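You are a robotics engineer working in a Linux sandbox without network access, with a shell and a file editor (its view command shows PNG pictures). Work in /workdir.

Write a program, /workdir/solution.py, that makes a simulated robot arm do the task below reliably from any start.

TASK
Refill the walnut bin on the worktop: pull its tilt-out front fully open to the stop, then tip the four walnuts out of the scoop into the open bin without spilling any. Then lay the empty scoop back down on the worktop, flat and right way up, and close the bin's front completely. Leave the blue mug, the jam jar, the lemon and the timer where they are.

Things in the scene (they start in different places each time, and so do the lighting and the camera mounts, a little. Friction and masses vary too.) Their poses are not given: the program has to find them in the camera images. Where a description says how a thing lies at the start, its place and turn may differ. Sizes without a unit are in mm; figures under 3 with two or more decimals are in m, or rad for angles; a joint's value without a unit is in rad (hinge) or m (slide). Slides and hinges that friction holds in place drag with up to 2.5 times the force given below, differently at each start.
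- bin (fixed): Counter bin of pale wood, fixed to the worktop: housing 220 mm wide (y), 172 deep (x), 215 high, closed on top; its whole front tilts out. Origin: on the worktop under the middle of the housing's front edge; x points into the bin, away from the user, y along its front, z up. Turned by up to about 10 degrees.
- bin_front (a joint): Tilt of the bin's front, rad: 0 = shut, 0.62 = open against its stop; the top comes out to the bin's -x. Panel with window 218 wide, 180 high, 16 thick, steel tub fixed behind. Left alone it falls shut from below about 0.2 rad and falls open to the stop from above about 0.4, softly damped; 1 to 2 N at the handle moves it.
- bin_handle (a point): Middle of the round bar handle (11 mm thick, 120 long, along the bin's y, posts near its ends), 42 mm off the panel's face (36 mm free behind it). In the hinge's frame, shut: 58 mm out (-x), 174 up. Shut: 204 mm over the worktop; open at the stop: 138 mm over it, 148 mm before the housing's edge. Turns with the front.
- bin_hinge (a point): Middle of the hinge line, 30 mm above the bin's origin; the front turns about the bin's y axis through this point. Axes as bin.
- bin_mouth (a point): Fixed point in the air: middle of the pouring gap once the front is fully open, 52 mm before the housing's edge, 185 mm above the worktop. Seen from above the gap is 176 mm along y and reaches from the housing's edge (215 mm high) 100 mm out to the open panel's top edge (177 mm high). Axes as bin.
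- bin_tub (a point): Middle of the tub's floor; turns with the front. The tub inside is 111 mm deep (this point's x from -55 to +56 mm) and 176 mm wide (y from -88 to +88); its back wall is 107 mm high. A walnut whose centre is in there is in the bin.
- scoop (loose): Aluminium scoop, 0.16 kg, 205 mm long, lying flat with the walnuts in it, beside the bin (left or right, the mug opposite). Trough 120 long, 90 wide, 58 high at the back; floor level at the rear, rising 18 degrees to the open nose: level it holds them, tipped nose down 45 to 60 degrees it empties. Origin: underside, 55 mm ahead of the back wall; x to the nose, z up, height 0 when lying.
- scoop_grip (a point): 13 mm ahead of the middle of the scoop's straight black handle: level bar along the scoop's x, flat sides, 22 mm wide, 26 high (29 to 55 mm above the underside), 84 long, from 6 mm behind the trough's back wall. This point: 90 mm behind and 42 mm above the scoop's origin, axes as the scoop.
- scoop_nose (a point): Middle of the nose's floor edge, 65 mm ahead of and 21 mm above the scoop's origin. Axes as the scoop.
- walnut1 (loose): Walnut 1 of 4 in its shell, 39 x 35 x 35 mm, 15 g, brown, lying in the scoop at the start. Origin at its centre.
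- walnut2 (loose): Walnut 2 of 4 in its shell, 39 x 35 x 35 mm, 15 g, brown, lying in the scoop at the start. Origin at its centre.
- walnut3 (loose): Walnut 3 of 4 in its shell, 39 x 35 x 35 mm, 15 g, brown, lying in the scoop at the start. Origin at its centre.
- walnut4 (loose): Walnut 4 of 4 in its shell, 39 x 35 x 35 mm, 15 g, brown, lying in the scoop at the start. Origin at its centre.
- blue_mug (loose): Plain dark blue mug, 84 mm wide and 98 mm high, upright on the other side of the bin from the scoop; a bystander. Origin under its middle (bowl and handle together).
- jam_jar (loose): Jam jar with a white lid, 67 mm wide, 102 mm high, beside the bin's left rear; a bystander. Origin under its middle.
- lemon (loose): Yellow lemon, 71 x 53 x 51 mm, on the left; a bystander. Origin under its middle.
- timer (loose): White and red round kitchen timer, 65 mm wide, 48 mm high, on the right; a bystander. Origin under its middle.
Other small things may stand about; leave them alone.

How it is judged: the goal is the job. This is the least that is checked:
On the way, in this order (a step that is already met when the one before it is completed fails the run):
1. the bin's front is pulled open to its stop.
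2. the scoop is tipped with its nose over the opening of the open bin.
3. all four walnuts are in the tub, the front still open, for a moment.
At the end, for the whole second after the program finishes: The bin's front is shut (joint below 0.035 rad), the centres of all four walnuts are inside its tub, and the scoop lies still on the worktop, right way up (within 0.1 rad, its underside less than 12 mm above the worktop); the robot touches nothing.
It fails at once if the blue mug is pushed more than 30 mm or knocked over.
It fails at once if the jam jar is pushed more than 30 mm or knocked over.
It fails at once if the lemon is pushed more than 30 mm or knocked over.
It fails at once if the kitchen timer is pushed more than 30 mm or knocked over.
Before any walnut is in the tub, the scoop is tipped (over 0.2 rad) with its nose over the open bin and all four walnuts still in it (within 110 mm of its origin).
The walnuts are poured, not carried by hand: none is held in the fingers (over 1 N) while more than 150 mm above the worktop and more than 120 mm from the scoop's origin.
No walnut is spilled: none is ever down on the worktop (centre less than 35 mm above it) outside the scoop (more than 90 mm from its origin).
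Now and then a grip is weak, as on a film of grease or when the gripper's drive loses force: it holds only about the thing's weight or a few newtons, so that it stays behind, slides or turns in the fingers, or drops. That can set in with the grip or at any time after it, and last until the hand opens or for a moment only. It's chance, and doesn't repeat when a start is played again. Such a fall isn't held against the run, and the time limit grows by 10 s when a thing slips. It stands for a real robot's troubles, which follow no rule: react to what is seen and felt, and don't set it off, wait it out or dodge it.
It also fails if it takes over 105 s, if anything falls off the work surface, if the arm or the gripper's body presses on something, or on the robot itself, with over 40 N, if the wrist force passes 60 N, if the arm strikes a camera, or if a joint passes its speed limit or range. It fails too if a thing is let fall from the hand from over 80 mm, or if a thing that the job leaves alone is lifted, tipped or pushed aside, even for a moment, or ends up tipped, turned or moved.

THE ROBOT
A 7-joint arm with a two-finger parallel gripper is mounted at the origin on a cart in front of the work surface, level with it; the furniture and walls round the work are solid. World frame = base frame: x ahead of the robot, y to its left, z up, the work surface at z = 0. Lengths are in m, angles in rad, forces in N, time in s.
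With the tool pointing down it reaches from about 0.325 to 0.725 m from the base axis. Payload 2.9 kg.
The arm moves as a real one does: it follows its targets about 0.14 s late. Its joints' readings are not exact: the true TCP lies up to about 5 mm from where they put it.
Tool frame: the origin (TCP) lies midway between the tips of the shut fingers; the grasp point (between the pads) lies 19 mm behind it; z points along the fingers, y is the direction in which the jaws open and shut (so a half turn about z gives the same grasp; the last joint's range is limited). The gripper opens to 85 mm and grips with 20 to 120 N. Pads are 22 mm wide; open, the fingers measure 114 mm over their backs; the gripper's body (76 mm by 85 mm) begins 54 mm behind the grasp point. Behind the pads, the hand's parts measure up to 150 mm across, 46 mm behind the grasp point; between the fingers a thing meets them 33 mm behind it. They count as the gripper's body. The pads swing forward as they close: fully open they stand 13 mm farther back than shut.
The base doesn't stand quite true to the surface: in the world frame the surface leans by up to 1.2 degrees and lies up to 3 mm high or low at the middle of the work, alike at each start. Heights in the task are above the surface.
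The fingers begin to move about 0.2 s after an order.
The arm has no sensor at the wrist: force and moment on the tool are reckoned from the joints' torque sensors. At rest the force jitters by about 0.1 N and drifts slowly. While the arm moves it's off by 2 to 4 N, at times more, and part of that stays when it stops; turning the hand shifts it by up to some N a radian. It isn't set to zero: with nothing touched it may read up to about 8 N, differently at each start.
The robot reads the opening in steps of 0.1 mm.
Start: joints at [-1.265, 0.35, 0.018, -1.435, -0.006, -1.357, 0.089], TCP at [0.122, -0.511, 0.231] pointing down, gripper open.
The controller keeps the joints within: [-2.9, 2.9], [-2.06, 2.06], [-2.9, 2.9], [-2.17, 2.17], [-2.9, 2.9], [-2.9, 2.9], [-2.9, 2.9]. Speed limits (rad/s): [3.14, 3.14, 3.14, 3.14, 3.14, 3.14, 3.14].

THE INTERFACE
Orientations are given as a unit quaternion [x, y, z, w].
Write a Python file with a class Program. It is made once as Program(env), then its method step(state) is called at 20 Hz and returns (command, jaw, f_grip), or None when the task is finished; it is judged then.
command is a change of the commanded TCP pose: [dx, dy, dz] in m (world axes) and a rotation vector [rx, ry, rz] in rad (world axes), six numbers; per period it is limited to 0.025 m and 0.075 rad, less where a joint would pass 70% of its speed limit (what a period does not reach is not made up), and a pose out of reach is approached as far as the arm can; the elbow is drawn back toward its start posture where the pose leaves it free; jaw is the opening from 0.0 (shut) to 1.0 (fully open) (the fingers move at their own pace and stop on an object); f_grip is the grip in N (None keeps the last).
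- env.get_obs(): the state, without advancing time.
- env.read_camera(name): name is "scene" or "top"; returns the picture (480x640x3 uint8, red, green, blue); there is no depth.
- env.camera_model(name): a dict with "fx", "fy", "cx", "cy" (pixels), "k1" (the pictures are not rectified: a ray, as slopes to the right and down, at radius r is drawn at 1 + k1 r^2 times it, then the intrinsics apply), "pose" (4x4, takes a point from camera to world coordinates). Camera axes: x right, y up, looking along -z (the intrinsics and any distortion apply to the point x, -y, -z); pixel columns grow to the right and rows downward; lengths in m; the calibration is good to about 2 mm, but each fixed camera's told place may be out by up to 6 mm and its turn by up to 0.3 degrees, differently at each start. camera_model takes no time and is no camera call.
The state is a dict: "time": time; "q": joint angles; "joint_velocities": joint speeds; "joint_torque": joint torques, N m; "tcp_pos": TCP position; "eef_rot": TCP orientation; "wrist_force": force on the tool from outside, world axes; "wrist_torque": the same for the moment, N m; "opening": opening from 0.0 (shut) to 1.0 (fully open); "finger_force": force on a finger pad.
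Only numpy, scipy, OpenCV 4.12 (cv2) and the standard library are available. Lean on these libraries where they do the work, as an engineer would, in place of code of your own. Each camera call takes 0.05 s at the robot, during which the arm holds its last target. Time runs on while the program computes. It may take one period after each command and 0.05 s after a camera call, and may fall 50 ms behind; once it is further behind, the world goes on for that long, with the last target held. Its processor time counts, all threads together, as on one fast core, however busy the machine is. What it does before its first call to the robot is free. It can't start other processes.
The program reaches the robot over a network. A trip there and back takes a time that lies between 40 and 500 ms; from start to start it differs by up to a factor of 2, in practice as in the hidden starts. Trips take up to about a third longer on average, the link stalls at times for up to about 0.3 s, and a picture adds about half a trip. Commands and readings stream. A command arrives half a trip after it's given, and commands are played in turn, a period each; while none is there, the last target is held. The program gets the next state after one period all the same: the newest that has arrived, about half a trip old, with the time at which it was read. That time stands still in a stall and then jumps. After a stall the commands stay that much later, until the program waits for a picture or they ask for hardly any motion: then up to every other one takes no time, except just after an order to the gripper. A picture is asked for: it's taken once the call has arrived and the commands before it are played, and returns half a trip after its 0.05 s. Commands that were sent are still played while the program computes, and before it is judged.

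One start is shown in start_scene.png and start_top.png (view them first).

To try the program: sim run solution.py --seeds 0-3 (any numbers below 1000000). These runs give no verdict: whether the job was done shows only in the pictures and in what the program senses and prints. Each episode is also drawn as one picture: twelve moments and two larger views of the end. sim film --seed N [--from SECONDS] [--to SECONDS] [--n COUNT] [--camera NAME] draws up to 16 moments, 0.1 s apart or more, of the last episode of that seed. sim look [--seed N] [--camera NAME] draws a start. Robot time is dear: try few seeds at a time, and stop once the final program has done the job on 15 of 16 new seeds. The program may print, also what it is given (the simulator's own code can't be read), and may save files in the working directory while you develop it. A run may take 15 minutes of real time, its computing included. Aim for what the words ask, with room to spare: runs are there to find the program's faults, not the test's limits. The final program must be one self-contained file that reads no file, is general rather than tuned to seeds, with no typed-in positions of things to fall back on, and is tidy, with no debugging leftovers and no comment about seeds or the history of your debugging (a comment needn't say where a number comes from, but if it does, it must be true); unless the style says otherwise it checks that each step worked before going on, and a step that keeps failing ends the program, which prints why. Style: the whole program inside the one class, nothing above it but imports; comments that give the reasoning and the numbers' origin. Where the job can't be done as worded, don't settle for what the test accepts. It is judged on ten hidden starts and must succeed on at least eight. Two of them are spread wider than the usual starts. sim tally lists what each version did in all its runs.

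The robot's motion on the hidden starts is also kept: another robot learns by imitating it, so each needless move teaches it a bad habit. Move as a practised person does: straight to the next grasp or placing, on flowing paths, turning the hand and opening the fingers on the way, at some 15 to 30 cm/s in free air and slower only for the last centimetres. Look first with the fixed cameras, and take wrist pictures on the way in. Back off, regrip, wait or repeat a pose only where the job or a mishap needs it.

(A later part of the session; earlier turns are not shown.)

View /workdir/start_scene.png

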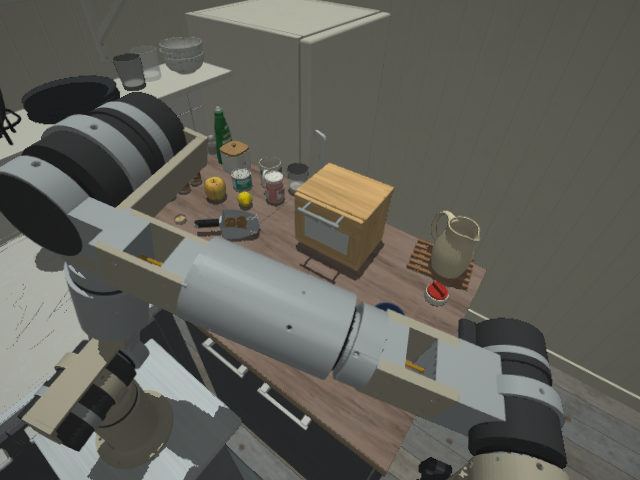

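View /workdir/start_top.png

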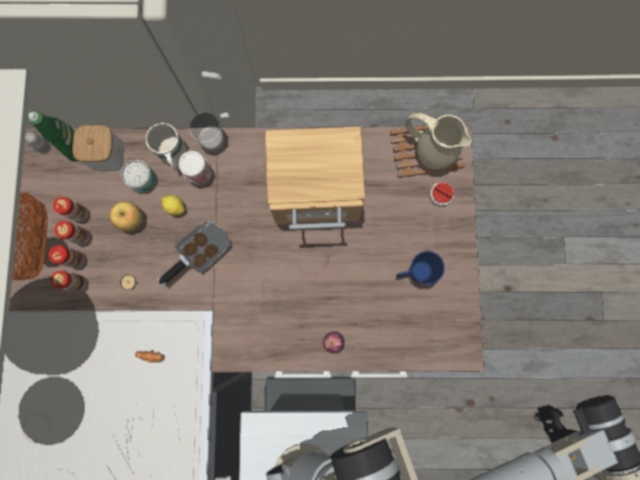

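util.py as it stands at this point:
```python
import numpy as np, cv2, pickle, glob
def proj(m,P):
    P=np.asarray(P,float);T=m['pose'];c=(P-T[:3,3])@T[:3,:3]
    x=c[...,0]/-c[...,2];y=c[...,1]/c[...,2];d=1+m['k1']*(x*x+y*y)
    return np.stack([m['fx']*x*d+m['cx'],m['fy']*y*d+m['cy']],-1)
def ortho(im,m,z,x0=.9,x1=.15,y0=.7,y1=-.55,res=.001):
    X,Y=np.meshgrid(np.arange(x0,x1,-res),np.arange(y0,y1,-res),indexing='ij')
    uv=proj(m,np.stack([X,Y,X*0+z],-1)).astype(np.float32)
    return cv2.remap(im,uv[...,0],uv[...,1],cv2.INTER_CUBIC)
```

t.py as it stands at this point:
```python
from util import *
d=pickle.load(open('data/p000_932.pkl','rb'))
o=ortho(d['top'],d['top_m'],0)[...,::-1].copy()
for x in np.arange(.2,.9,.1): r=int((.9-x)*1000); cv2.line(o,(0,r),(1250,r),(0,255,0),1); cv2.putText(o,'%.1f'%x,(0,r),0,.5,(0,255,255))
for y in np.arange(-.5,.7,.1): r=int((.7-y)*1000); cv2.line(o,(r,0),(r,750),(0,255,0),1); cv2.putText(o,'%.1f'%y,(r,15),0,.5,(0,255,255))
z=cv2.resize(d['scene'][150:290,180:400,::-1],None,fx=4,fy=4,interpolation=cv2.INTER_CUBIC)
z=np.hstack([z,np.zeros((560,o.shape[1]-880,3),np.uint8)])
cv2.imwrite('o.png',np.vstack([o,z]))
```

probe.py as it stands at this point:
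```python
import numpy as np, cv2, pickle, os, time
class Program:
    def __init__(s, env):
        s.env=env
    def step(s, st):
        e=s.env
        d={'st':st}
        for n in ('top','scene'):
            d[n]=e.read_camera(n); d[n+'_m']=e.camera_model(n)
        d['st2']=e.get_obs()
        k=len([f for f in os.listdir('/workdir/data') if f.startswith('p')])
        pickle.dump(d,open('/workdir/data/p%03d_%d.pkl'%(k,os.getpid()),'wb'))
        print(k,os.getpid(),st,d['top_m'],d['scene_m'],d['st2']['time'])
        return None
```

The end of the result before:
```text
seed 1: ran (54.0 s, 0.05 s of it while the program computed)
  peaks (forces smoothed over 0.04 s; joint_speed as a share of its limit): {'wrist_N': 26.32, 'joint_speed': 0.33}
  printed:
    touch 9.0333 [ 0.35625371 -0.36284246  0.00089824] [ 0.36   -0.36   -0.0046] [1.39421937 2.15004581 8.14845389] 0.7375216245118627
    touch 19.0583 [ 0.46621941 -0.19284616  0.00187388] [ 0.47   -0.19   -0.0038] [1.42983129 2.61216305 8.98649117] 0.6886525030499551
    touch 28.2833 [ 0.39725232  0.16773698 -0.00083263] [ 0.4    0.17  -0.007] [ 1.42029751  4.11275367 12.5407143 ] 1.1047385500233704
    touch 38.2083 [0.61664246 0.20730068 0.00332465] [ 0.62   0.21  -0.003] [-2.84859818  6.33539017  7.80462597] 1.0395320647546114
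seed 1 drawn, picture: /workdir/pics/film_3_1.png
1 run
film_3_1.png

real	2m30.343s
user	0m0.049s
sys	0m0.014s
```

```bash
cd /workdir; cat > t.py <<'E'
from util import *
from scipy.spatial.transform import Rotation as R
from scipy.optimize import least_squares
np.set_printoptions(precision=4,suppress=True,linewidth=170)
log,pics=pickle.load(open('data/cal.pkl','rb'))
for st,p,r,j in log[:12]+log[160:200:2]+log[-24:]: print('%.3f'%st['time'],st['tcp_pos'],(st['tcp_pos']-p)*1e3,(R.from_quat(st['eef_rot'])*R.from_quat(r).inv()).as_rotvec(),st['wrist_force'],'%.2f %.1f'%(st['opening'],st['finger_force']))
Q=np.array([l[0]['q'] for l in log]);P=np.array([l[0]['tcp_pos'] for l in log]);RR=R.from_quat([l[0]['eef_rot'] for l in log])
for q in Q[::40]: print(q)
import itertools
for sg in itertools.product([1,-1],repeat=6):
    ax=[[0,0,1],[0,sg[0],0],[0,0,sg[1]],[0,sg[2],0],[0,0,sg[3]],[0,sg[4],0],[0,0,sg[5]]]
    r=R.identity(len(Q))
    for i in range(7): r=r*R.from_rotvec(Q[:,i:i+1]*ax[i])
    e=r.inv()*RR; m=e.mean(); err=(e*m.inv()).magnitude().max()
    if err<.1: print(sg,err,m.as_rotvec()); AX=ax
r=R.identity(len(Q));A=[np.tile(np.eye(3),(len(Q),1,1))]
for i in range(7): r=r*R.from_rotvec(Q[:,i:i+1]*AX[i]);A.append(r.as_matrix())
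A=np.concatenate(A,2).reshape(-1,24); x=np.linalg.lstsq(A,P.ravel(),rcond=1e-7)[0]; print(x.reshape(8,3),abs(A@x-P.ravel()).max())
E
python3 t.py
```

View /workdir/pics/film_3_1.png

```text
0.000 [ 0.1259 -0.5078  0.2285] [0. 0. 0.] [0. 0. 0.] [-0.1921 -2.1396 -0.5345] 1.00 0.0
0.000 [ 0.1259 -0.5078  0.2285] [-0.4316 -0.2356 -0.0396] [ 0.     0.    -0.001] [-0.1921 -2.1396 -0.5345] 1.00 0.0
0.033 [ 0.1257 -0.5078  0.2285] [-1.8735 -0.9619 -0.1342] [-0.      0.0001 -0.0041] [-0.3297 -2.2999 -0.4073] 1.00 0.0
0.083 [ 0.1258 -0.5078  0.2286] [-3.861  -2.0716 -0.3094] [ 0.      0.0001 -0.0087] [-0.5772 -2.0952 -0.6397] 1.00 0.0
0.133 [ 0.1258 -0.5078  0.2286] [-6.6033 -3.5891 -0.5432] [ 0.      0.     -0.0149] [-0.4855 -2.0231 -0.5083] 1.00 0.0
0.183 [ 0.1257 -0.5078  0.2286] [-10.2307  -5.5238  -0.8011] [-0.      0.0001 -0.023 ] [-0.5901 -1.8656 -0.6459] 1.00 0.0
0.233 [ 0.1259 -0.5078  0.2289] [-14.2501  -7.758   -0.9585] [-0.0003 -0.0001 -0.0322] [-0.6343 -2.1243 -0.9065] 1.00 0.0
0.283 [ 0.1259 -0.5078  0.2294] [-19.032  -10.3994  -0.8449] [-0.0014  0.0005 -0.0423] [-0.6622 -0.6258 -0.8465] 0.99 0.0
0.333 [ 0.1264 -0.5077  0.2303] [-23.8111 -13.1812  -0.4832] [-0.003   0.0004 -0.0529] [-0.0391 -0.9169 -0.6947] 0.92 0.0
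0.383 [ 0.1275 -0.5074  0.2314] [-28.6017 -16.1347   0.1213] [-0.005   0.0002 -0.0636] [-0.3971 -1.8853 -2.591 ] 0.84 0.0
0.433 [ 0.1292 -0.5068  0.2326] [-33.3135 -18.9701   0.6907] [-0.0068 -0.0004 -0.0739] [-1.0856 -1.1951 -0.8559] 0.76 0.0
0.483 [ 0.1312 -0.5052  0.2331] [-38.1003 -21.1521   0.5943] [-0.007  -0.0004 -0.084 ] [-0.3707 -1.7255 -0.8306] 0.68 0.0
7.933 [ 0.357  -0.3634  0.0096] [-3.0223 -3.4472  5.3815] [-0.0047 -0.0053 -0.0067] [1.8108 0.807  0.9468] 0.00 0.0
8.033 [ 0.3571 -0.3635  0.0088] [-2.9377 -3.5258  5.4377] [-0.0049 -0.0054 -0.0067] [2.1886 0.7029 1.4696] 0.00 0.0
8.133 [ 0.3571 -0.3636  0.0081] [-2.8561 -3.5937  5.4863] [-0.005  -0.0056 -0.0067] [2.0355 1.5059 1.5411] 0.00 0.0
8.233 [ 0.3572 -0.3637  0.0073] [-2.7694 -3.6743  5.5427] [-0.0051 -0.0057 -0.0067] [1.8434 2.2418 0.8851] 0.00 0.0
8.333 [ 0.3569 -0.3634  0.0063] [-3.1183 -3.3612  5.3223] [-0.0046 -0.0051 -0.0067] [2.2504 0.951  0.8941] 0.00 0.0
8.433 [ 0.3566 -0.3631  0.0053] [-3.4228 -3.115   5.1251] [-0.0041 -0.0046 -0.0067] [ 1.3527  1.4458 -0.0712] 0.00 0.0
8.533 [ 0.3564 -0.363   0.0044] [-3.5621 -2.9957  5.036 ] [-0.0039 -0.0043 -0.0067] [0.9416 1.3647 0.7858] 0.00 0.0
8.633 [ 0.3564 -0.3629  0.0036] [-3.6437 -2.9225  4.9819] [-0.0038 -0.0042 -0.0067] [0.8344 1.7043 1.2139] 0.00 0.0
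8.733 [ 0.3563 -0.3629  0.0028] [-3.6915 -2.8892  4.9548] [-0.0038 -0.0041 -0.0067] [1.4231 1.3855 0.4686] 0.00 0.0
8.833 [ 0.3563 -0.3629  0.0019] [-3.7146 -2.8615  4.939 ] [-0.0037 -0.0041 -0.0067] [0.7345 1.5056 1.103 ] 0.00 0.0
8.933 [ 0.3563 -0.3628  0.0011] [-3.7321 -2.843   4.9229] [-0.0037 -0.004  -0.0067] [0.8739 1.2885 0.6416] 0.00 0.0
9.033 [ 0.3563 -0.3628  0.0009] [-3.7463 -2.8425  5.4982] [-0.0036 -0.0037 -0.0065] [1.3942 2.15   8.1485] 0.00 4.2
9.133 [ 0.3562 -0.3628  0.0009] [-3.7634 -2.8387  3.9511] [-0.0037 -0.0034 -0.0062] [ 1.4762  2.2608 12.4811] 0.00 6.0
9.233 [ 0.3562 -0.3628  0.0008] [-3.7583 -2.8465  2.3974] [-0.0038 -0.0034 -0.006 ] [ 0.9741  3.8056 18.8468] 0.00 9.1
9.333 [ 0.3562 -0.3628  0.0008] [-3.7632 -2.8418  2.4051] [-0.004  -0.0035 -0.006 ] [ 1.3026  3.3872 17.7137] 0.00 8.5
9.433 [ 0.3562 -0.3628  0.0008] [-3.7711 -2.8347  2.414 ] [-0.0041 -0.0035 -0.0059] [ 1.8476  2.6638 16.3362] 0.00 7.9
9.533 [ 0.3562 -0.3628  0.0008] [-3.7687 -2.8299  2.4213] [-0.0042 -0.0036 -0.0059] [ 1.9643  2.1531 15.4708] 0.00 7.5
10.158 [ 0.3562 -0.3628  0.0008] [-3.7535 -2.8321 -2.7882] [-0.0045 -0.0041 -0.0059] [ 1.8986  2.0289 14.6629] 0.00 6.9
10.258 [ 0.3562 -0.3628  0.0008] [ -3.7515  -2.8327 -16.5611] [-0.0045 -0.0041 -0.0059] [ 1.9278  2.3741 14.5652] 0.00 6.9
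10.358 [ 0.3562 -0.3628  0.0009] [ -3.7989  -2.7792 -35.9373] [-0.0045 -0.004  -0.0061] [ 4.5816 -1.1426  4.419 ] 0.00 1.9
50.383 [ 0.4464 -0.1027  0.2528] [-3.5701 -2.7395  2.8368] [-0.0031  0.0027 -0.0075] [-0.3592 -1.7737  1.5035] 1.00 0.0
50.433 [ 0.4463 -0.103   0.2528] [-3.7115 -2.9807  2.8266] [-0.0039  0.0021 -0.0082] [-0.6088 -1.6551  1.4676] 1.00 0.0
50.483 [ 0.4463 -0.1028  0.2528] [-3.6945 -2.7522  2.7947] [-0.0042  0.0017 -0.0077] [-0.5048 -1.8664  1.7078] 1.00 0.0
50.533 [ 0.4464 -0.1025  0.2528] [-3.6464 -2.5037  2.7631] [-0.0043  0.0015 -0.0071] [-0.5012 -2.2964  2.198 ] 1.00 0.0
51.108 [ 0.4462 -0.1028  0.2528] [-3.7686 -2.8151  2.7597] [-0.0052  0.0013 -0.0068] [ 0.0011 -2.1351  1.9818] 1.00 0.0
51.158 [ 0.4462 -0.1028  0.2528] [-3.7674 -2.8269  2.7576] [-0.0052  0.0013 -0.0068] [-0.1784 -2.0174  1.9252] 1.00 0.0
51.208 [ 0.4462 -0.1028  0.2528] [-3.7675 -2.8316  2.7526] [-0.0052  0.0013 -0.0068] [-0.2086 -2.1653  1.7903] 1.00 0.0
51.258 [ 0.4462 -0.1028  0.2528] [-3.7708 -2.8386  2.7539] [-0.0052  0.0013 -0.0068] [-0.146  -2.1104  1.8757] 1.00 0.0
51.308 [ 0.4462 -0.1028  0.2528] [-3.767  -2.8336  2.7525] [-0.0052  0.0013 -0.0066] [-0.0771 -2.2211  1.8521] 1.00 0.0
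51.358 [ 0.4462 -0.1028  0.2528] [-3.7668 -2.8332  2.7513] [-0.0052  0.0013 -0.0068] [-0.1819 -2.3589  1.8548] 1.00 0.0
51.408 [ 0.4462 -0.1028  0.2528] [-3.7643 -2.8277  2.7564] [-0.0052  0.0013 -0.0068] [-0.0673 -1.9815  1.8871] 0.99 0.0
51.458 [ 0.4462 -0.1028  0.2528] [-3.7668 -2.8303  2.7652] [-0.0052  0.0013 -0.0068] [-0.0711 -1.6846  1.5647] 0.92 0.0
51.508 [ 0.4462 -0.1028  0.2528] [-3.7851 -2.8243  2.7513] [-0.0052  0.0013 -0.0068] [-0.2194 -2.1139  1.5883] 0.84 0.0
51.558 [ 0.4462 -0.1028  0.2528] [-3.7876 -2.8252  2.7519] [-0.0052  0.0013 -0.0068] [-0.2111 -1.9418  1.4917] 0.76 0.0
51.608 [ 0.4462 -0.1028  0.2528] [-3.79   -2.8227  2.7535] [-0.0052  0.0014 -0.0068] [-0.1112 -1.9907  1.3405] 0.68 0.0
51.658 [ 0.4462 -0.1028  0.2527] [-3.7994 -2.8231  2.7488] [-0.0052  0.0014 -0.0068] [-0.1419 -1.981   1.5206] 0.59 0.0
51.708 [ 0.4462 -0.1028  0.2528] [-3.8001 -2.8243  2.7516] [-0.0052  0.0014 -0.0068] [-0.069  -2.0322  1.5627] 0.50 0.0
51.758 [ 0.4462 -0.1028  0.2528] [-3.8071 -2.8219  2.7526] [-0.0052  0.0014 -0.0067] [-0.3985 -1.8586  1.5937] 0.41 0.0
51.808 [ 0.4462 -0.1028  0.2528] [-3.8137 -2.8257  2.7544] [-0.0052  0.0014 -0.0068] [-0.1512 -1.7858  1.3632] 0.32 0.0
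51.858 [ 0.4462 -0.1028  0.2527] [-3.8184 -2.8177  2.7473] [-0.0052  0.0015 -0.0067] [-0.2561 -1.9021  1.6303] 0.30 0.0
51.908 [ 0.4462 -0.1028  0.2528] [-3.8217 -2.8262  2.756 ] [-0.0052  0.0015 -0.0068] [-0.245  -1.7974  1.497 ] 0.30 0.0
51.958 [ 0.4462 -0.1028  0.2528] [-3.8272 -2.8229  2.7534] [-0.0052  0.0015 -0.0068] [-0.2991 -1.8199  1.6137] 0.30 0.0
52.008 [ 0.4462 -0.1028  0.2528] [-3.83   -2.8179  2.7532] [-0.0052  0.0015 -0.0067] [-0.281  -1.9799  1.5025] 0.30 0.0
52.058 [ 0.4462 -0.1028  0.2528] [-3.8281 -2.8137  2.7555] [-0.0052  0.0015 -0.0067] [-0.2958 -1.8887  1.3188] 0.30 0.0
[-1.2608  0.3498  0.0224 -1.4413 -0.006  -1.3557  0.0908]
[-0.8959  0.2966  0.1779 -1.4485 -0.0546 -1.3948  0.1183]
[-0.7922  0.3766  0.1082 -1.6749 -0.0453 -1.0872 -0.148 ]
[-0.7323  0.5278  0.0328 -1.7694 -0.0224 -0.8415 -0.1823]
[-0.7075  0.5601 -0.0002 -1.7676 -0.0001 -0.8069 -0.2008]
[-0.695   0.5675 -0.0169 -1.7705  0.0125 -0.8148 -0.2095]
[-0.4284  0.2672  0.1174 -1.6219 -0.033  -1.2488 -0.3008]
[-0.3397  0.3908  0.0454 -1.6919 -0.0196 -1.053  -0.2807]
[-0.307   0.5316  0.0028 -1.774  -0.0015 -0.8304 -0.2968]
[-0.293   0.5618 -0.0158 -1.7794  0.0123 -0.7951 -0.3082]
[-0.2885  0.4227 -0.0277 -1.6941  0.0185 -1.0256 -0.3108]
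[ 0.4025  0.209   0.1031 -1.9224 -0.03   -1.0029  0.5211]
[ 0.5004  0.3952  0.0052 -1.9987 -0.0085 -0.7458  0.5181]
[ 0.5401  0.4361 -0.0433 -1.9955  0.0226 -0.7062  0.4904]
[ 0.5628  0.4606 -0.0692 -1.9946  0.0391 -0.681   0.4733]
[ 0.4843  0.3846 -0.0287 -1.4651  0.0076 -1.284   0.4633]
[ 0.2579  0.6776  0.2326 -1.2092 -0.1487 -1.267  -0.8057]
[ 0.3086  0.7889  0.1409 -1.2895 -0.1103 -1.0675 -0.8321]
[ 0.3287  0.8135  0.1067 -1.2883 -0.0861 -1.0384 -0.8476]
[ 0.3359  0.7322  0.0989 -1.2192 -0.0699 -1.196  -0.8586]
[ 0.3893  0.3333  0.0876 -1.1323 -0.0021 -1.6731 -0.7842]
[-0.1377  0.2021 -0.1127 -1.3392  0.477  -1.6821 -0.2172]
[ 0.334  -0.0064  0.0593 -1.8776 -0.8045 -0.958   0.4465]
[ 0.0475  0.4699 -0.0467 -1.0888 -0.1704 -1.9467  0.757 ]
[-0.0089  0.25   -0.1512 -1.5018  0.0408 -1.4415  1.3627]
(1, 1, -1, 1, -1, 1) 6.080298071951055e-16 [0.     0.     3.1416]
[[-0.     -0.      0.1139]
 [ 0.      0.0328  0.1139]
 [ 0.      0.0328  0.2119]
 [ 0.     -0.0285  0.2119]
 [ 0.     -0.0285  0.1927]
 [ 0.     -0.0263  0.1927]
 [-0.     -0.0263  0.1564]
 [ 0.      0.      0.1564]] 1.887379141862766e-15
```

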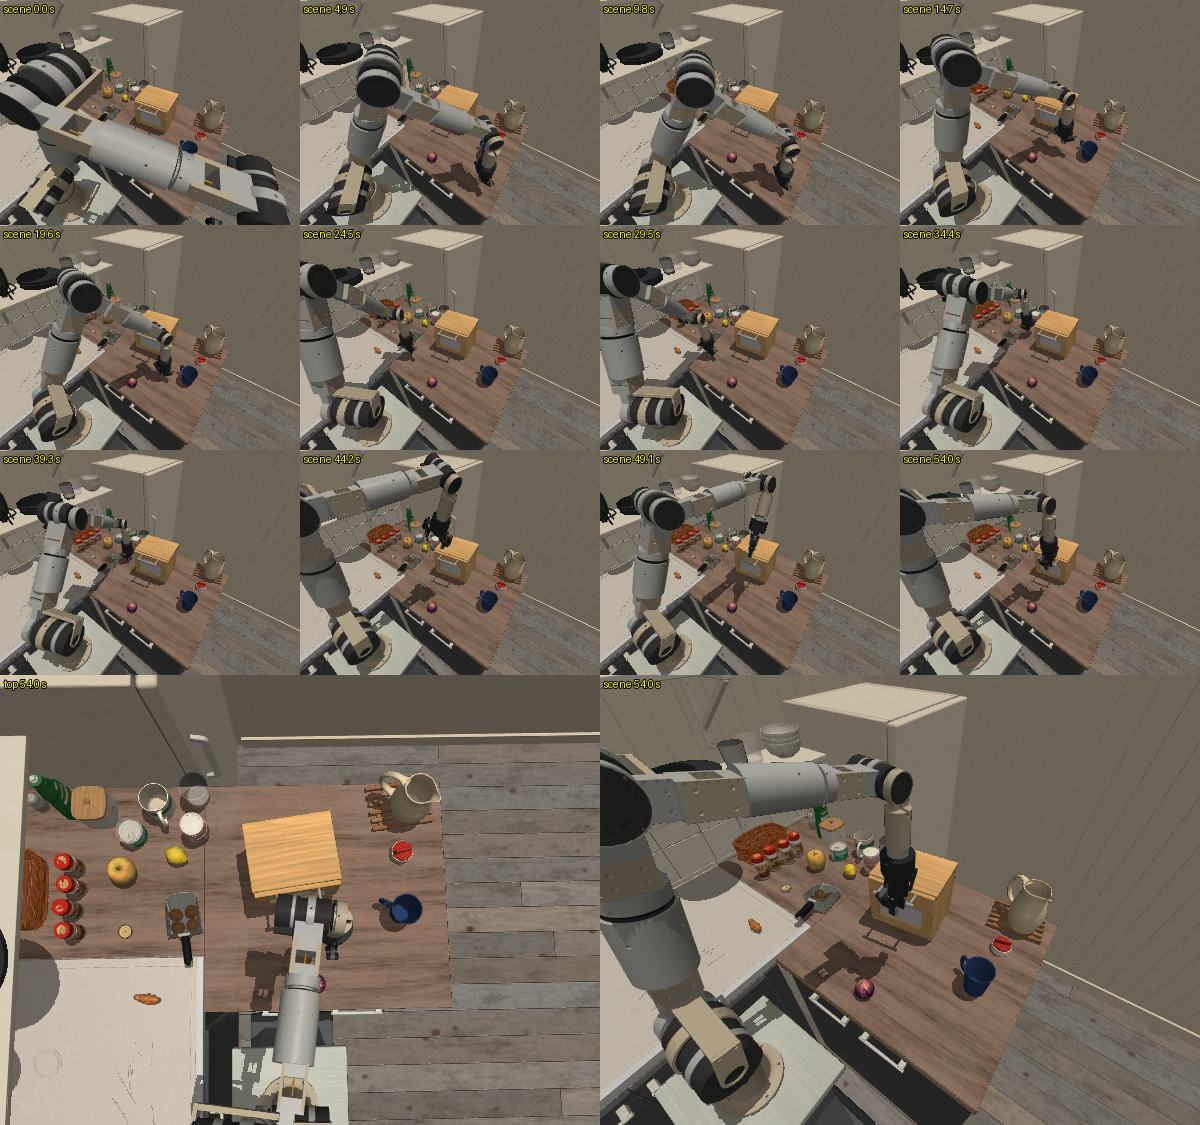

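```bash
cd /workdir; sed -i 's/print(k,os.*/print(k,st["q"],d["st2"]["time"])/' probe.py; sim run probe.py --seeds 3-14 | grep -v peaks | grep -v printed
(for i in $(seq 27 110); do sim look --seed $i --camera top >/dev/null; done) 
cat > t.py <<'E'
from util import *
log,pics=pickle.load(open('data/cal.pkl','rb'))
o=[]
for k in (0,1,4,5):
    d=pics[k];u,v=proj(d['scene_m'],d['st']['tcp_pos']).astype(int)
    a=cv2.resize(d['scene'][v-100:v+20,u-40:u+40,::-1],None,fx=5,fy=5,interpolation=cv2.INTER_CUBIC)
    a=(255*(a/255.)**.55).astype(np.uint8)
    uv=proj(d['scene_m'],d['st']['tcp_pos']); cv2.circle(a,(int((uv[0]-u+40.5)*5),int((uv[1]-v+100.5)*5)),3,(0,0,255),-1)
    o.append(a)
cv2.imwrite('o.png',np.hstack(o))
np.set_printoptions(precision=3,suppress=True,linewidth=170)
for l in log[200:420:5]: print('%.2f'%l[0]['time'],l[0]['tcp_pos'],l[0]['wrist_force'],l[0]['wrist_torque'])
E
python3 t.py
```

View /workdir/o.png

```text
seed 3: ran (1.8 s)
    2 [-1.2608385   0.34982414  0.02239211 -1.44130288 -0.00601805 -1.35570633
      0.09084507] 0.4333
seed 4: ran (1.66 s)
    5 [-1.26083922  0.3498251   0.02239578 -1.44129877 -0.00602388 -1.35570668
      0.09083395] 0.3167
seed 5: ran (1.65 s)
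    3 [-1.26083811  0.34981966  0.02239444 -1.44131069 -0.0060229  -1.35571312
      0.0908324 ] 0.3083
seed 6: ran (1.76 s)
    4 [-1.26084601  0.34981882  0.02239426 -1.44130507 -0.00603222 -1.3557004
      0.09084126] 0.4
seed 7: ran (1.78 s)
    6 [-1.26084413  0.34982527  0.02239317 -1.44131266 -0.00602384 -1.35571146
      0.09084099] 0.425
seed 8: ran (1.77 s)
    7 [-1.2608401   0.34982175  0.02238513 -1.44129941 -0.00602033 -1.3556988
      0.09084594] 0.4083
seed 9: ran (1.86 s)
    9 [-1.26083393  0.34981766  0.02240241 -1.44129315 -0.00603197 -1.35570293
      0.09084319] 0.4833
seed 10: ran (1.77 s)
    8 [-1.26084049  0.34983021  0.02239438 -1.44129917 -0.00602241 -1.35571057
      0.09083774] 0.4167
seed 11: ran (1.72 s)
    11 [-1.26083423  0.34982314  0.02238716 -1.44131583 -0.00602228 -1.35569934
      0.09084141] 0.375
seed 12: ran (1.83 s)
    10 [-1.26083603  0.34982523  0.02239161 -1.44130532 -0.00602182 -1.35570509
      0.09085323] 0.4667
seed 13: ran (1.87 s)
    13 [-1.2608384   0.34982189  0.02239723 -1.44129963 -0.00602475 -1.35570883
      0.09084217] 0.4917
seed 14: ran (1.71 s)
    12 [-1.26084629  0.34982622  0.02238229 -1.44130334 -0.00601018 -1.35570511
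      0.09084411] 0.3583
12 run
10.46 [ 0.351 -0.359  0.006] [ 2.063  2.237 -2.59 ] [0.155 0.045 0.281]
10.71 [ 0.354 -0.361  0.053] [ 1.978  0.627 -1.219] [0.089 0.028 0.17 ]
10.96 [ 0.355 -0.361  0.102] [ 1.709  1.533 -0.843] [0.13  0.054 0.186]
11.21 [ 0.355 -0.36   0.121] [ 1.155 -0.097 -1.808] [0.1   0.087 0.102]
11.46 [ 0.374 -0.336  0.14 ] [0.567 0.194 0.27 ] [-0.044  0.01   0.141]
11.71 [ 0.402 -0.285  0.161] [ 1.293  0.527 -1.289] [0.065 0.079 0.13 ]
11.96 [ 0.426 -0.237  0.183] [1.372 2.622 0.146] [ 0.079 -0.018  0.252]
12.21 [ 0.443 -0.207  0.199] [ 1.473  3.198 -0.208] [0.127 0.003 0.251]
12.46 [ 0.447 -0.202  0.202] [0.4   2.638 0.059] [ 0.07  -0.001  0.237]
12.71 [ 0.45  -0.203  0.199] [0.443 3.434 0.33 ] [0.092 0.006 0.303]
12.96 [ 0.452 -0.201  0.185] [1.711 3.347 0.782] [ 0.086 -0.083  0.327]
13.21 [ 0.455 -0.199  0.17 ] [0.536 3.393 1.863] [ 0.054 -0.126  0.299]
13.46 [ 0.458 -0.197  0.155] [1.472 4.265 1.211] [ 0.082 -0.113  0.376]
13.71 [ 0.462 -0.195  0.141] [1.028 4.273 0.21 ] [ 0.113 -0.04   0.383]
13.96 [ 0.464 -0.194  0.13 ] [0.541 3.59  0.667] [ 0.081 -0.067  0.315]
14.21 [ 0.466 -0.193  0.124] [1.902 3.863 0.369] [ 0.099 -0.072  0.363]
14.46 [ 0.466 -0.193  0.117] [ 0.617  3.46  -0.105] [0.1   0.017 0.298]
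14.71 [ 0.466 -0.193  0.091] [2.188 3.479 1.222] [ 0.063 -0.136  0.34 ]
14.96 [ 0.466 -0.193  0.057] [1.433 2.509 0.479] [ 0.049 -0.084  0.243]
15.21 [ 0.466 -0.193  0.033] [ 1.227  3.342 -0.778] [0.104 0.006 0.327]
15.46 [ 0.466 -0.193  0.028] [1.706 2.84  0.588] [ 0.076 -0.076  0.291]
15.71 [ 0.466 -0.193  0.027] [ 0.883  2.975 -0.027] [ 0.075 -0.011  0.263]
15.96 [ 0.466 -0.193  0.026] [-0.071  3.586  0.112] [0.097 0.008 0.292]
16.21 [ 0.466 -0.193  0.024] [0.381 2.601 0.883] [ 0.044 -0.081  0.238]
16.46 [ 0.466 -0.193  0.022] [0.822 2.998 0.688] [ 0.068 -0.069  0.286]
16.71 [ 0.467 -0.193  0.02 ] [0.181 3.411 1.272] [ 0.047 -0.107  0.28 ]
16.96 [ 0.467 -0.193  0.018] [0.49  3.372 0.658] [ 0.078 -0.048  0.293]
17.21 [ 0.466 -0.193  0.016] [0.778 4.631 0.817] [ 0.103 -0.066  0.393]
17.46 [ 0.466 -0.193  0.014] [1.61  3.587 0.842] [ 0.082 -0.084  0.335]
17.71 [ 0.466 -0.193  0.012] [ 0.839  4.041 -0.2  ] [ 0.116 -0.002  0.356]
17.96 [ 0.466 -0.193  0.01 ] [0.743 4.128 0.255] [ 0.094 -0.05   0.346]
18.21 [ 0.466 -0.193  0.008] [1.1   2.357 0.998] [ 0.029 -0.119  0.218]
18.46 [ 0.466 -0.193  0.006] [0.277 2.431 0.951] [ 0.051 -0.046  0.229]
18.71 [ 0.466 -0.193  0.004] [1.593 2.674 0.505] [ 0.053 -0.063  0.275]
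18.96 [ 0.466 -0.193  0.002] [1.69  2.026 4.107] [ 0.094 -0.086  0.19 ]
19.21 [ 0.466 -0.193  0.002] [ 0.017  4.17  17.706] [0.487 0.106 0.19 ]
19.46 [ 0.466 -0.193  0.002] [ 1.046  3.632 18.393] [0.406 0.027 0.189]
20.23 [ 0.466 -0.193  0.002] [ 1.919  2.856 15.686] [ 0.27  -0.181  0.169]
20.48 [ 0.46  -0.191  0.006] [ 0.226  3.216 -2.626] [0.13  0.145 0.273]
20.73 [ 0.463 -0.194  0.053] [ 0.965  3.811 -1.808] [0.148 0.133 0.342]
20.98 [ 0.464 -0.193  0.102] [ 1.948  3.268 -0.83 ] [0.125 0.08  0.32 ]
21.23 [ 0.464 -0.193  0.12 ] [ 1.1    3.549 -1.327] [0.103 0.063 0.341]
21.48 [ 0.461 -0.167  0.123] [ 0.808  2.265 -0.513] [0.051 0.022 0.241]
21.73 [ 0.452 -0.119  0.123] [2.22  2.183 0.029] [ 0.058 -0.02   0.27 ]
```

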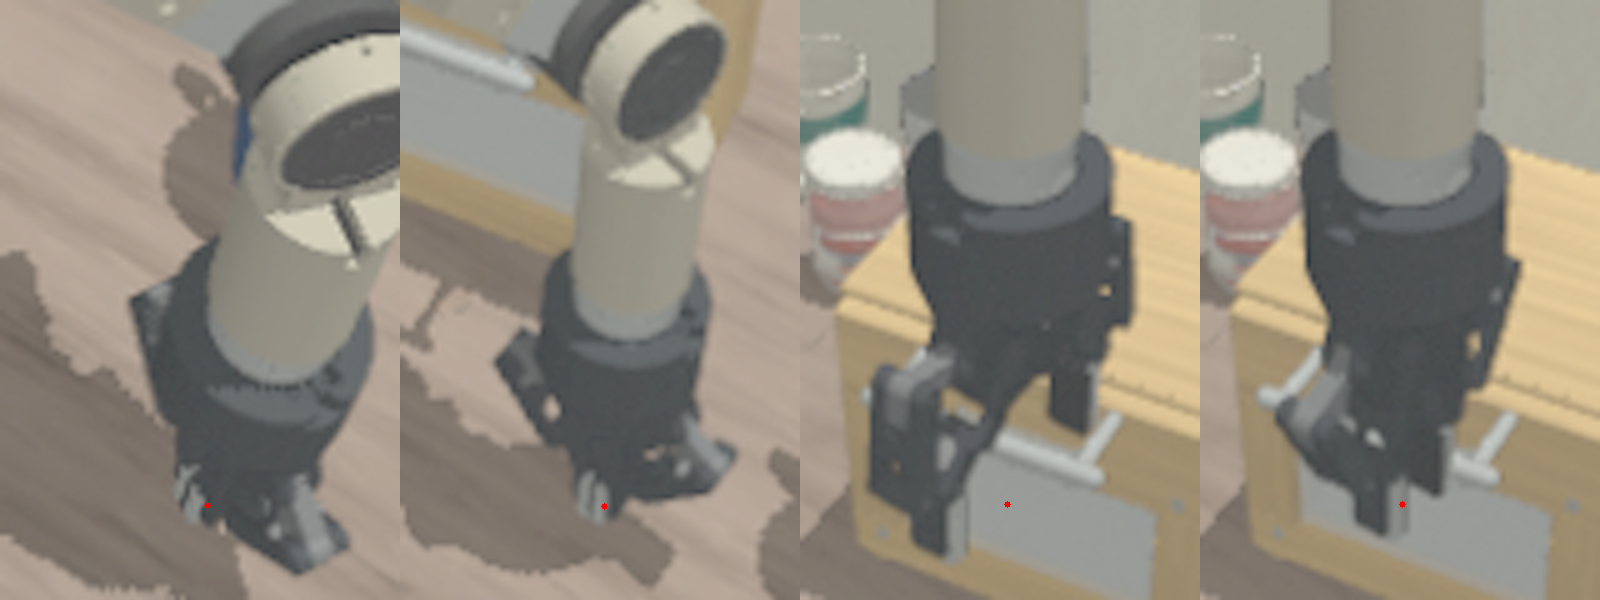

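```bash
cd /workdir; cat > t.py <<'E'
from util import *
o=[]
for i in (11,20,23,25,8,6):
    im=cv2.imread(f'pics/look_{i}.png')[110:380,120:500].astype(np.float32)
    B,G,Rr=cv2.split(im);s=B+G+Rr+20
    red=(Rr-G)/s; yel=(G-B)/s
    f=lambda a:cv2.cvtColor(np.clip(a,0,255).astype(np.uint8),cv2.COLOR_GRAY2BGR)
    o.append(np.hstack([im.astype(np.uint8),f(60+red*1500),f(60+yel*1200),f(60+(Rr-B)/s*700)]))
cv2.imwrite('o.png',np.vstack(o))
E
python3 t.py
```

View /workdir/o.png

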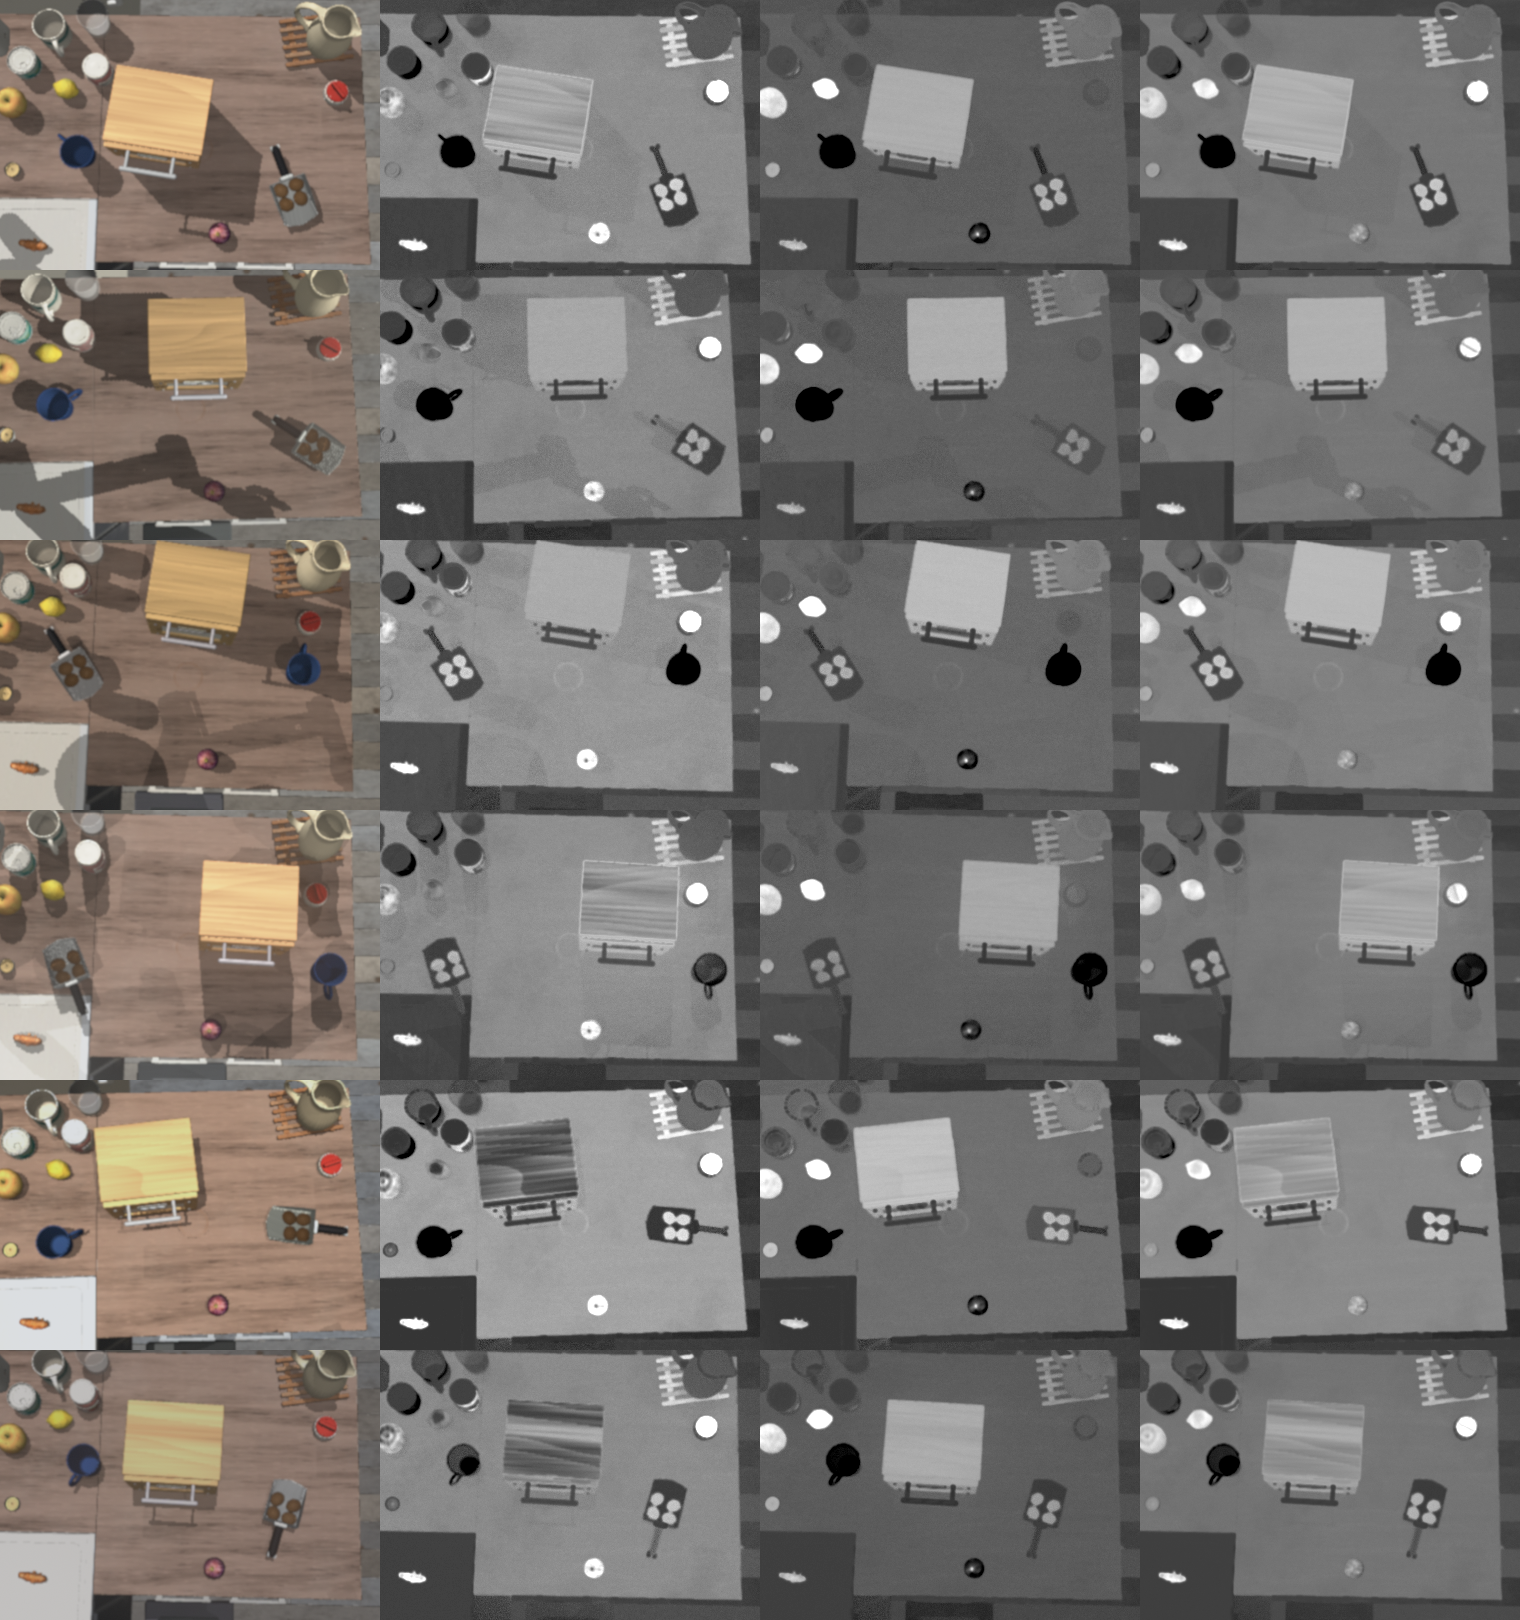

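```bash
cd /workdir; cat > t.py <<'E'
from util import *
np.set_printoptions(precision=3,suppress=True,linewidth=170)
P={11:dict(w=(283,187),g=(302,212),b=(160,100),h=(279,155),bar=(147,172)),20:dict(w=(313,172),g=(335,190),b=(200,60),h=(285,157),bar=(200,127)),25:dict(w=(60,164),g=(62,137),b=(250,90),h=(79,190),bar=(247,152)),8:dict(w=(289,138),g=(273,145),b=(145,80),h=(335,149),bar=(152,141)),6:dict(w=(280,157),g=(290,140),b=(170,90),h=(275,195),bar=(170,151))}
for i,p in P.items():
    im=cv2.imread(f'pics/look_{i}.png')[110:380,120:500].astype(np.float32)
    L=np.log(im+6);u=L[...,2]-L[...,1];v=L[...,1]-L[...,0];l=L.mean(2)
    m=[np.median(a[50:250,100:340]) for a in(u,v,l)]
    print(i,np.array(m),{k:np.array([a[y-1:y+2,x-1:x+2].mean()-mm for a,mm in zip((u,v,l),m)]) for k,(x,y) in p.items()})
log,pics=pickle.load(open('data/cal.pkl','rb'))
for l in log[200:330:3]: print('%.2f'%l[0]['time'],l[0]['tcp_pos'],l[0]['joint_torque'],l[0]['wrist_force'])
E
python3 t.py
```

```text
11 [0.156 0.098 4.846] {'w': array([ 0.09 ,  0.224, -0.464], dtype=float32), 'g': array([-0.16 , -0.08 ,  0.044], dtype=float32), 'b': array([0.027, 0.225, 0.384], dtype=float32), 'h': array([-0.132, -0.126, -1.054], dtype=float32), 'bar': array([-0.163, -0.094,  0.385], dtype=float32)}
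20 [0.146 0.101 4.795] {'w': array([-0.038,  0.021, -0.292], dtype=float32), 'g': array([-0.134, -0.054, -0.024], dtype=float32), 'b': array([0.046, 0.227, 0.231], dtype=float32), 'h': array([-0.046, -0.034, -0.598], dtype=float32), 'bar': array([-0.144, -0.112,  0.425], dtype=float32)}
25 [0.157 0.104 4.882] {'w': array([ 0.035,  0.106, -0.562], dtype=float32), 'g': array([-0.151, -0.083, -0.066], dtype=float32), 'b': array([0.012, 0.201, 0.387], dtype=float32), 'h': array([-0.116, -0.079, -0.654], dtype=float32), 'bar': array([-0.117, -0.113,  0.35 ], dtype=float32)}
8 [0.189 0.144 4.961] {'w': array([ 0.095,  0.213, -0.692], dtype=float32), 'g': array([-0.199, -0.082, -0.134], dtype=float32), 'b': array([-0.123,  0.218,  0.287], dtype=float32), 'h': array([-0.156, -0.164, -1.046], dtype=float32), 'bar': array([-0.18 , -0.136,  0.33 ], dtype=float32)}
6 [0.15  0.089 4.828] {'w': array([-0.145, -0.089,  0.068], dtype=float32), 'g': array([-0.147, -0.095,  0.104], dtype=float32), 'b': array([-0.055,  0.213,  0.293], dtype=float32), 'h': array([-0.063, -0.077, -0.799], dtype=float32), 'bar': array([-0.126, -0.098,  0.309], dtype=float32)}
10.46 [ 0.351 -0.359  0.006] [  0.314 -45.739  -6.642  15.538   0.415  -0.952   0.228] [ 2.063  2.237 -2.59 ]
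10.61 [ 0.354 -0.361  0.031] [  0.625 -41.935  -6.278  14.052   0.232  -1.275   0.132] [ 3.06   0.17  -2.811]
10.76 [ 0.355 -0.361  0.064] [  0.745 -39.059  -5.691  15.037  -0.347  -0.989   0.215] [ 1.571  1.027 -2.209]
10.91 [ 0.355 -0.361  0.094] [  0.911 -36.813  -4.886  15.829  -0.935  -0.723   0.234] [ 0.484  1.521 -1.94 ]
11.06 [ 0.355 -0.361  0.113] [  0.284 -35.529  -4.759  15.309  -1.791  -0.872   0.351] [ 1.787  2.009 -0.992]
11.21 [ 0.355 -0.36   0.121] [  1.714 -38.287   0.675  15.772  -2.198  -1.07   -0.055] [ 1.155 -0.097 -1.808]
11.36 [ 0.36  -0.352  0.131] [  3.611 -37.576   1.88    9.363  -1.955  -0.964   0.084] [ 0.805 -0.521 -1.929]
11.51 [ 0.381 -0.325  0.143] [  0.819 -37.405   0.222   6.829  -2.216  -1.152   0.069] [ 2.065  0.579 -1.859]
11.66 [ 0.398 -0.294  0.157] [  1.658 -34.441   1.229   7.905  -2.174  -0.965   0.014] [ 0.504  0.527 -0.926]
11.81 [ 0.41  -0.265  0.169] [  1.496 -33.203   1.204  17.061  -2.216  -0.979   0.017] [ 0.597  1.047 -1.098]
11.96 [ 0.426 -0.237  0.183] [  0.291 -31.937   0.3    16.267  -2.42   -1.078   0.144] [1.372 2.622 0.146]
12.11 [ 0.438 -0.216  0.195] [ -0.027 -32.425   0.172  17.142  -2.545  -0.865   0.184] [ 0.924  2.785 -1.637]
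12.26 [ 0.445 -0.205  0.201] [  0.302 -31.863   0.365  16.68   -2.472  -0.974   0.078] [ 0.762  2.419 -0.492]
12.41 [ 0.447 -0.202  0.202] [  0.164 -25.695  -5.04   16.853  -1.945  -0.646   0.145] [ 0.726  2.685 -0.487]
12.56 [ 0.447 -0.203  0.202] [  0.451 -11.59   -4.514  13.77   -1.031   0.956   0.159] [0.701 3.007 0.486]
12.71 [ 0.45  -0.203  0.199] [  0.187 -12.685  -4.828   6.264   0.076   1.01    0.31 ] [0.443 3.434 0.33 ]
12.86 [ 0.451 -0.202  0.191] [ -0.16  -12.9    -5.214   6.787   0.131   0.827   0.437] [0.918 3.841 0.592]
13.01 [ 0.452 -0.201  0.182] [  1.078 -12.609  -4.281   5.96    0.417   0.618   0.249] [1.009 1.51  1.504]
13.16 [ 0.454 -0.199  0.173] [  0.745 -13.333  -4.492   6.774   0.305   0.934   0.302] [-0.14   2.561  0.449]
13.31 [ 0.456 -0.198  0.164] [  0.041 -13.686  -5.123   6.563   0.149   0.905   0.418] [0.875 3.483 0.468]
13.46 [ 0.458 -0.197  0.155] [ -0.462 -13.516  -5.697   6.056   0.123   0.721   0.479] [1.472 4.265 1.211]
13.61 [ 0.46  -0.196  0.146] [  0.095 -14.411  -5.275   6.564   0.215   0.916   0.423] [0.793 3.538 0.151]
13.76 [ 0.462 -0.195  0.139] [ -0.382 -15.204  -5.777   6.536   0.15    0.765   0.45 ] [ 1.428  3.997 -0.418]
13.91 [ 0.464 -0.194  0.132] [  0.254 -15.301  -5.207   6.774   0.194   1.025   0.386] [ 0.363  3.187 -0.365]
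14.06 [ 0.465 -0.193  0.127] [ -0.312 -14.752  -5.797   5.945   0.241   0.746   0.436] [1.204 4.089 0.797]
14.21 [ 0.466 -0.193  0.124] [ -0.412 -15.371  -5.987   5.883   0.172   0.681   0.477] [1.902 3.863 0.369]
14.36 [ 0.466 -0.193  0.122] [  0.203 -14.389  -5.314   6.029   0.258   1.003   0.187] [0.158 3.357 0.5  ]
14.51 [ 0.466 -0.193  0.114] [ -0.157 -14.461  -5.735   5.348   0.355   0.722   0.218] [1.885 3.606 0.434]
14.66 [ 0.466 -0.193  0.098] [  0.26  -15.249  -5.466   5.742   0.377   0.903   0.229] [ 0.731  3.07  -0.106]
14.81 [ 0.466 -0.193  0.078] [ -0.177 -15.834  -5.99    5.247   0.355   0.794   0.257] [1.401 3.533 0.182]
14.96 [ 0.466 -0.193  0.057] [  0.487 -16.539  -5.536   4.764   0.534   0.741   0.161] [1.433 2.509 0.479]
15.11 [ 0.466 -0.193  0.04 ] [  1.166 -16.807  -5.023   4.222   0.681   0.596   0.014] [0.909 1.389 1.592]
15.26 [ 0.466 -0.193  0.03 ] [ -0.196 -19.183  -6.564   5.165   0.341   0.792   0.245] [ 1.863  3.76  -1.402]
15.41 [ 0.466 -0.193  0.028] [ -0.05  -17.437  -6.247   4.584   0.505   0.73    0.214] [1.465 3.312 0.227]
15.56 [ 0.466 -0.193  0.028] [  0.237 -17.475  -6.024   5.365   0.494   0.756   0.182] [1.44  2.761 0.107]
15.71 [ 0.466 -0.193  0.027] [  0.295 -17.376  -5.899   6.466   0.519   1.047   0.118] [ 0.883  2.975 -0.027]
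15.86 [ 0.466 -0.193  0.026] [  0.289 -17.742  -5.959   7.495   0.493   1.083   0.176] [-0.119  3.532 -0.194]
16.01 [ 0.466 -0.193  0.025] [  0.517 -17.28   -5.653   7.347   0.547   0.968   0.166] [-0.071  2.891  0.687]
16.16 [ 0.466 -0.193  0.024] [  0.621 -17.365  -5.651   7.131   0.559   0.866   0.104] [0.543 2.577 0.39 ]
16.31 [ 0.466 -0.193  0.023] [  0.032 -17.458  -6.241   7.051   0.5     0.878   0.207] [0.548 3.551 0.472]
16.46 [ 0.466 -0.193  0.022] [  0.224 -17.306  -6.084   6.312   0.551   0.835   0.212] [0.822 2.998 0.688]
16.61 [ 0.467 -0.193  0.021] [ -0.061 -17.225  -6.291   5.703   0.534   0.898   0.202] [0.491 3.712 0.994]
16.76 [ 0.467 -0.193  0.02 ] [  0.158 -17.199  -6.08    4.704   0.516   0.839   0.189] [0.557 3.224 0.904]
16.91 [ 0.467 -0.193  0.019] [  0.175 -17.679  -6.168   3.706   0.584   0.845   0.221] [0.678 3.144 0.128]
```

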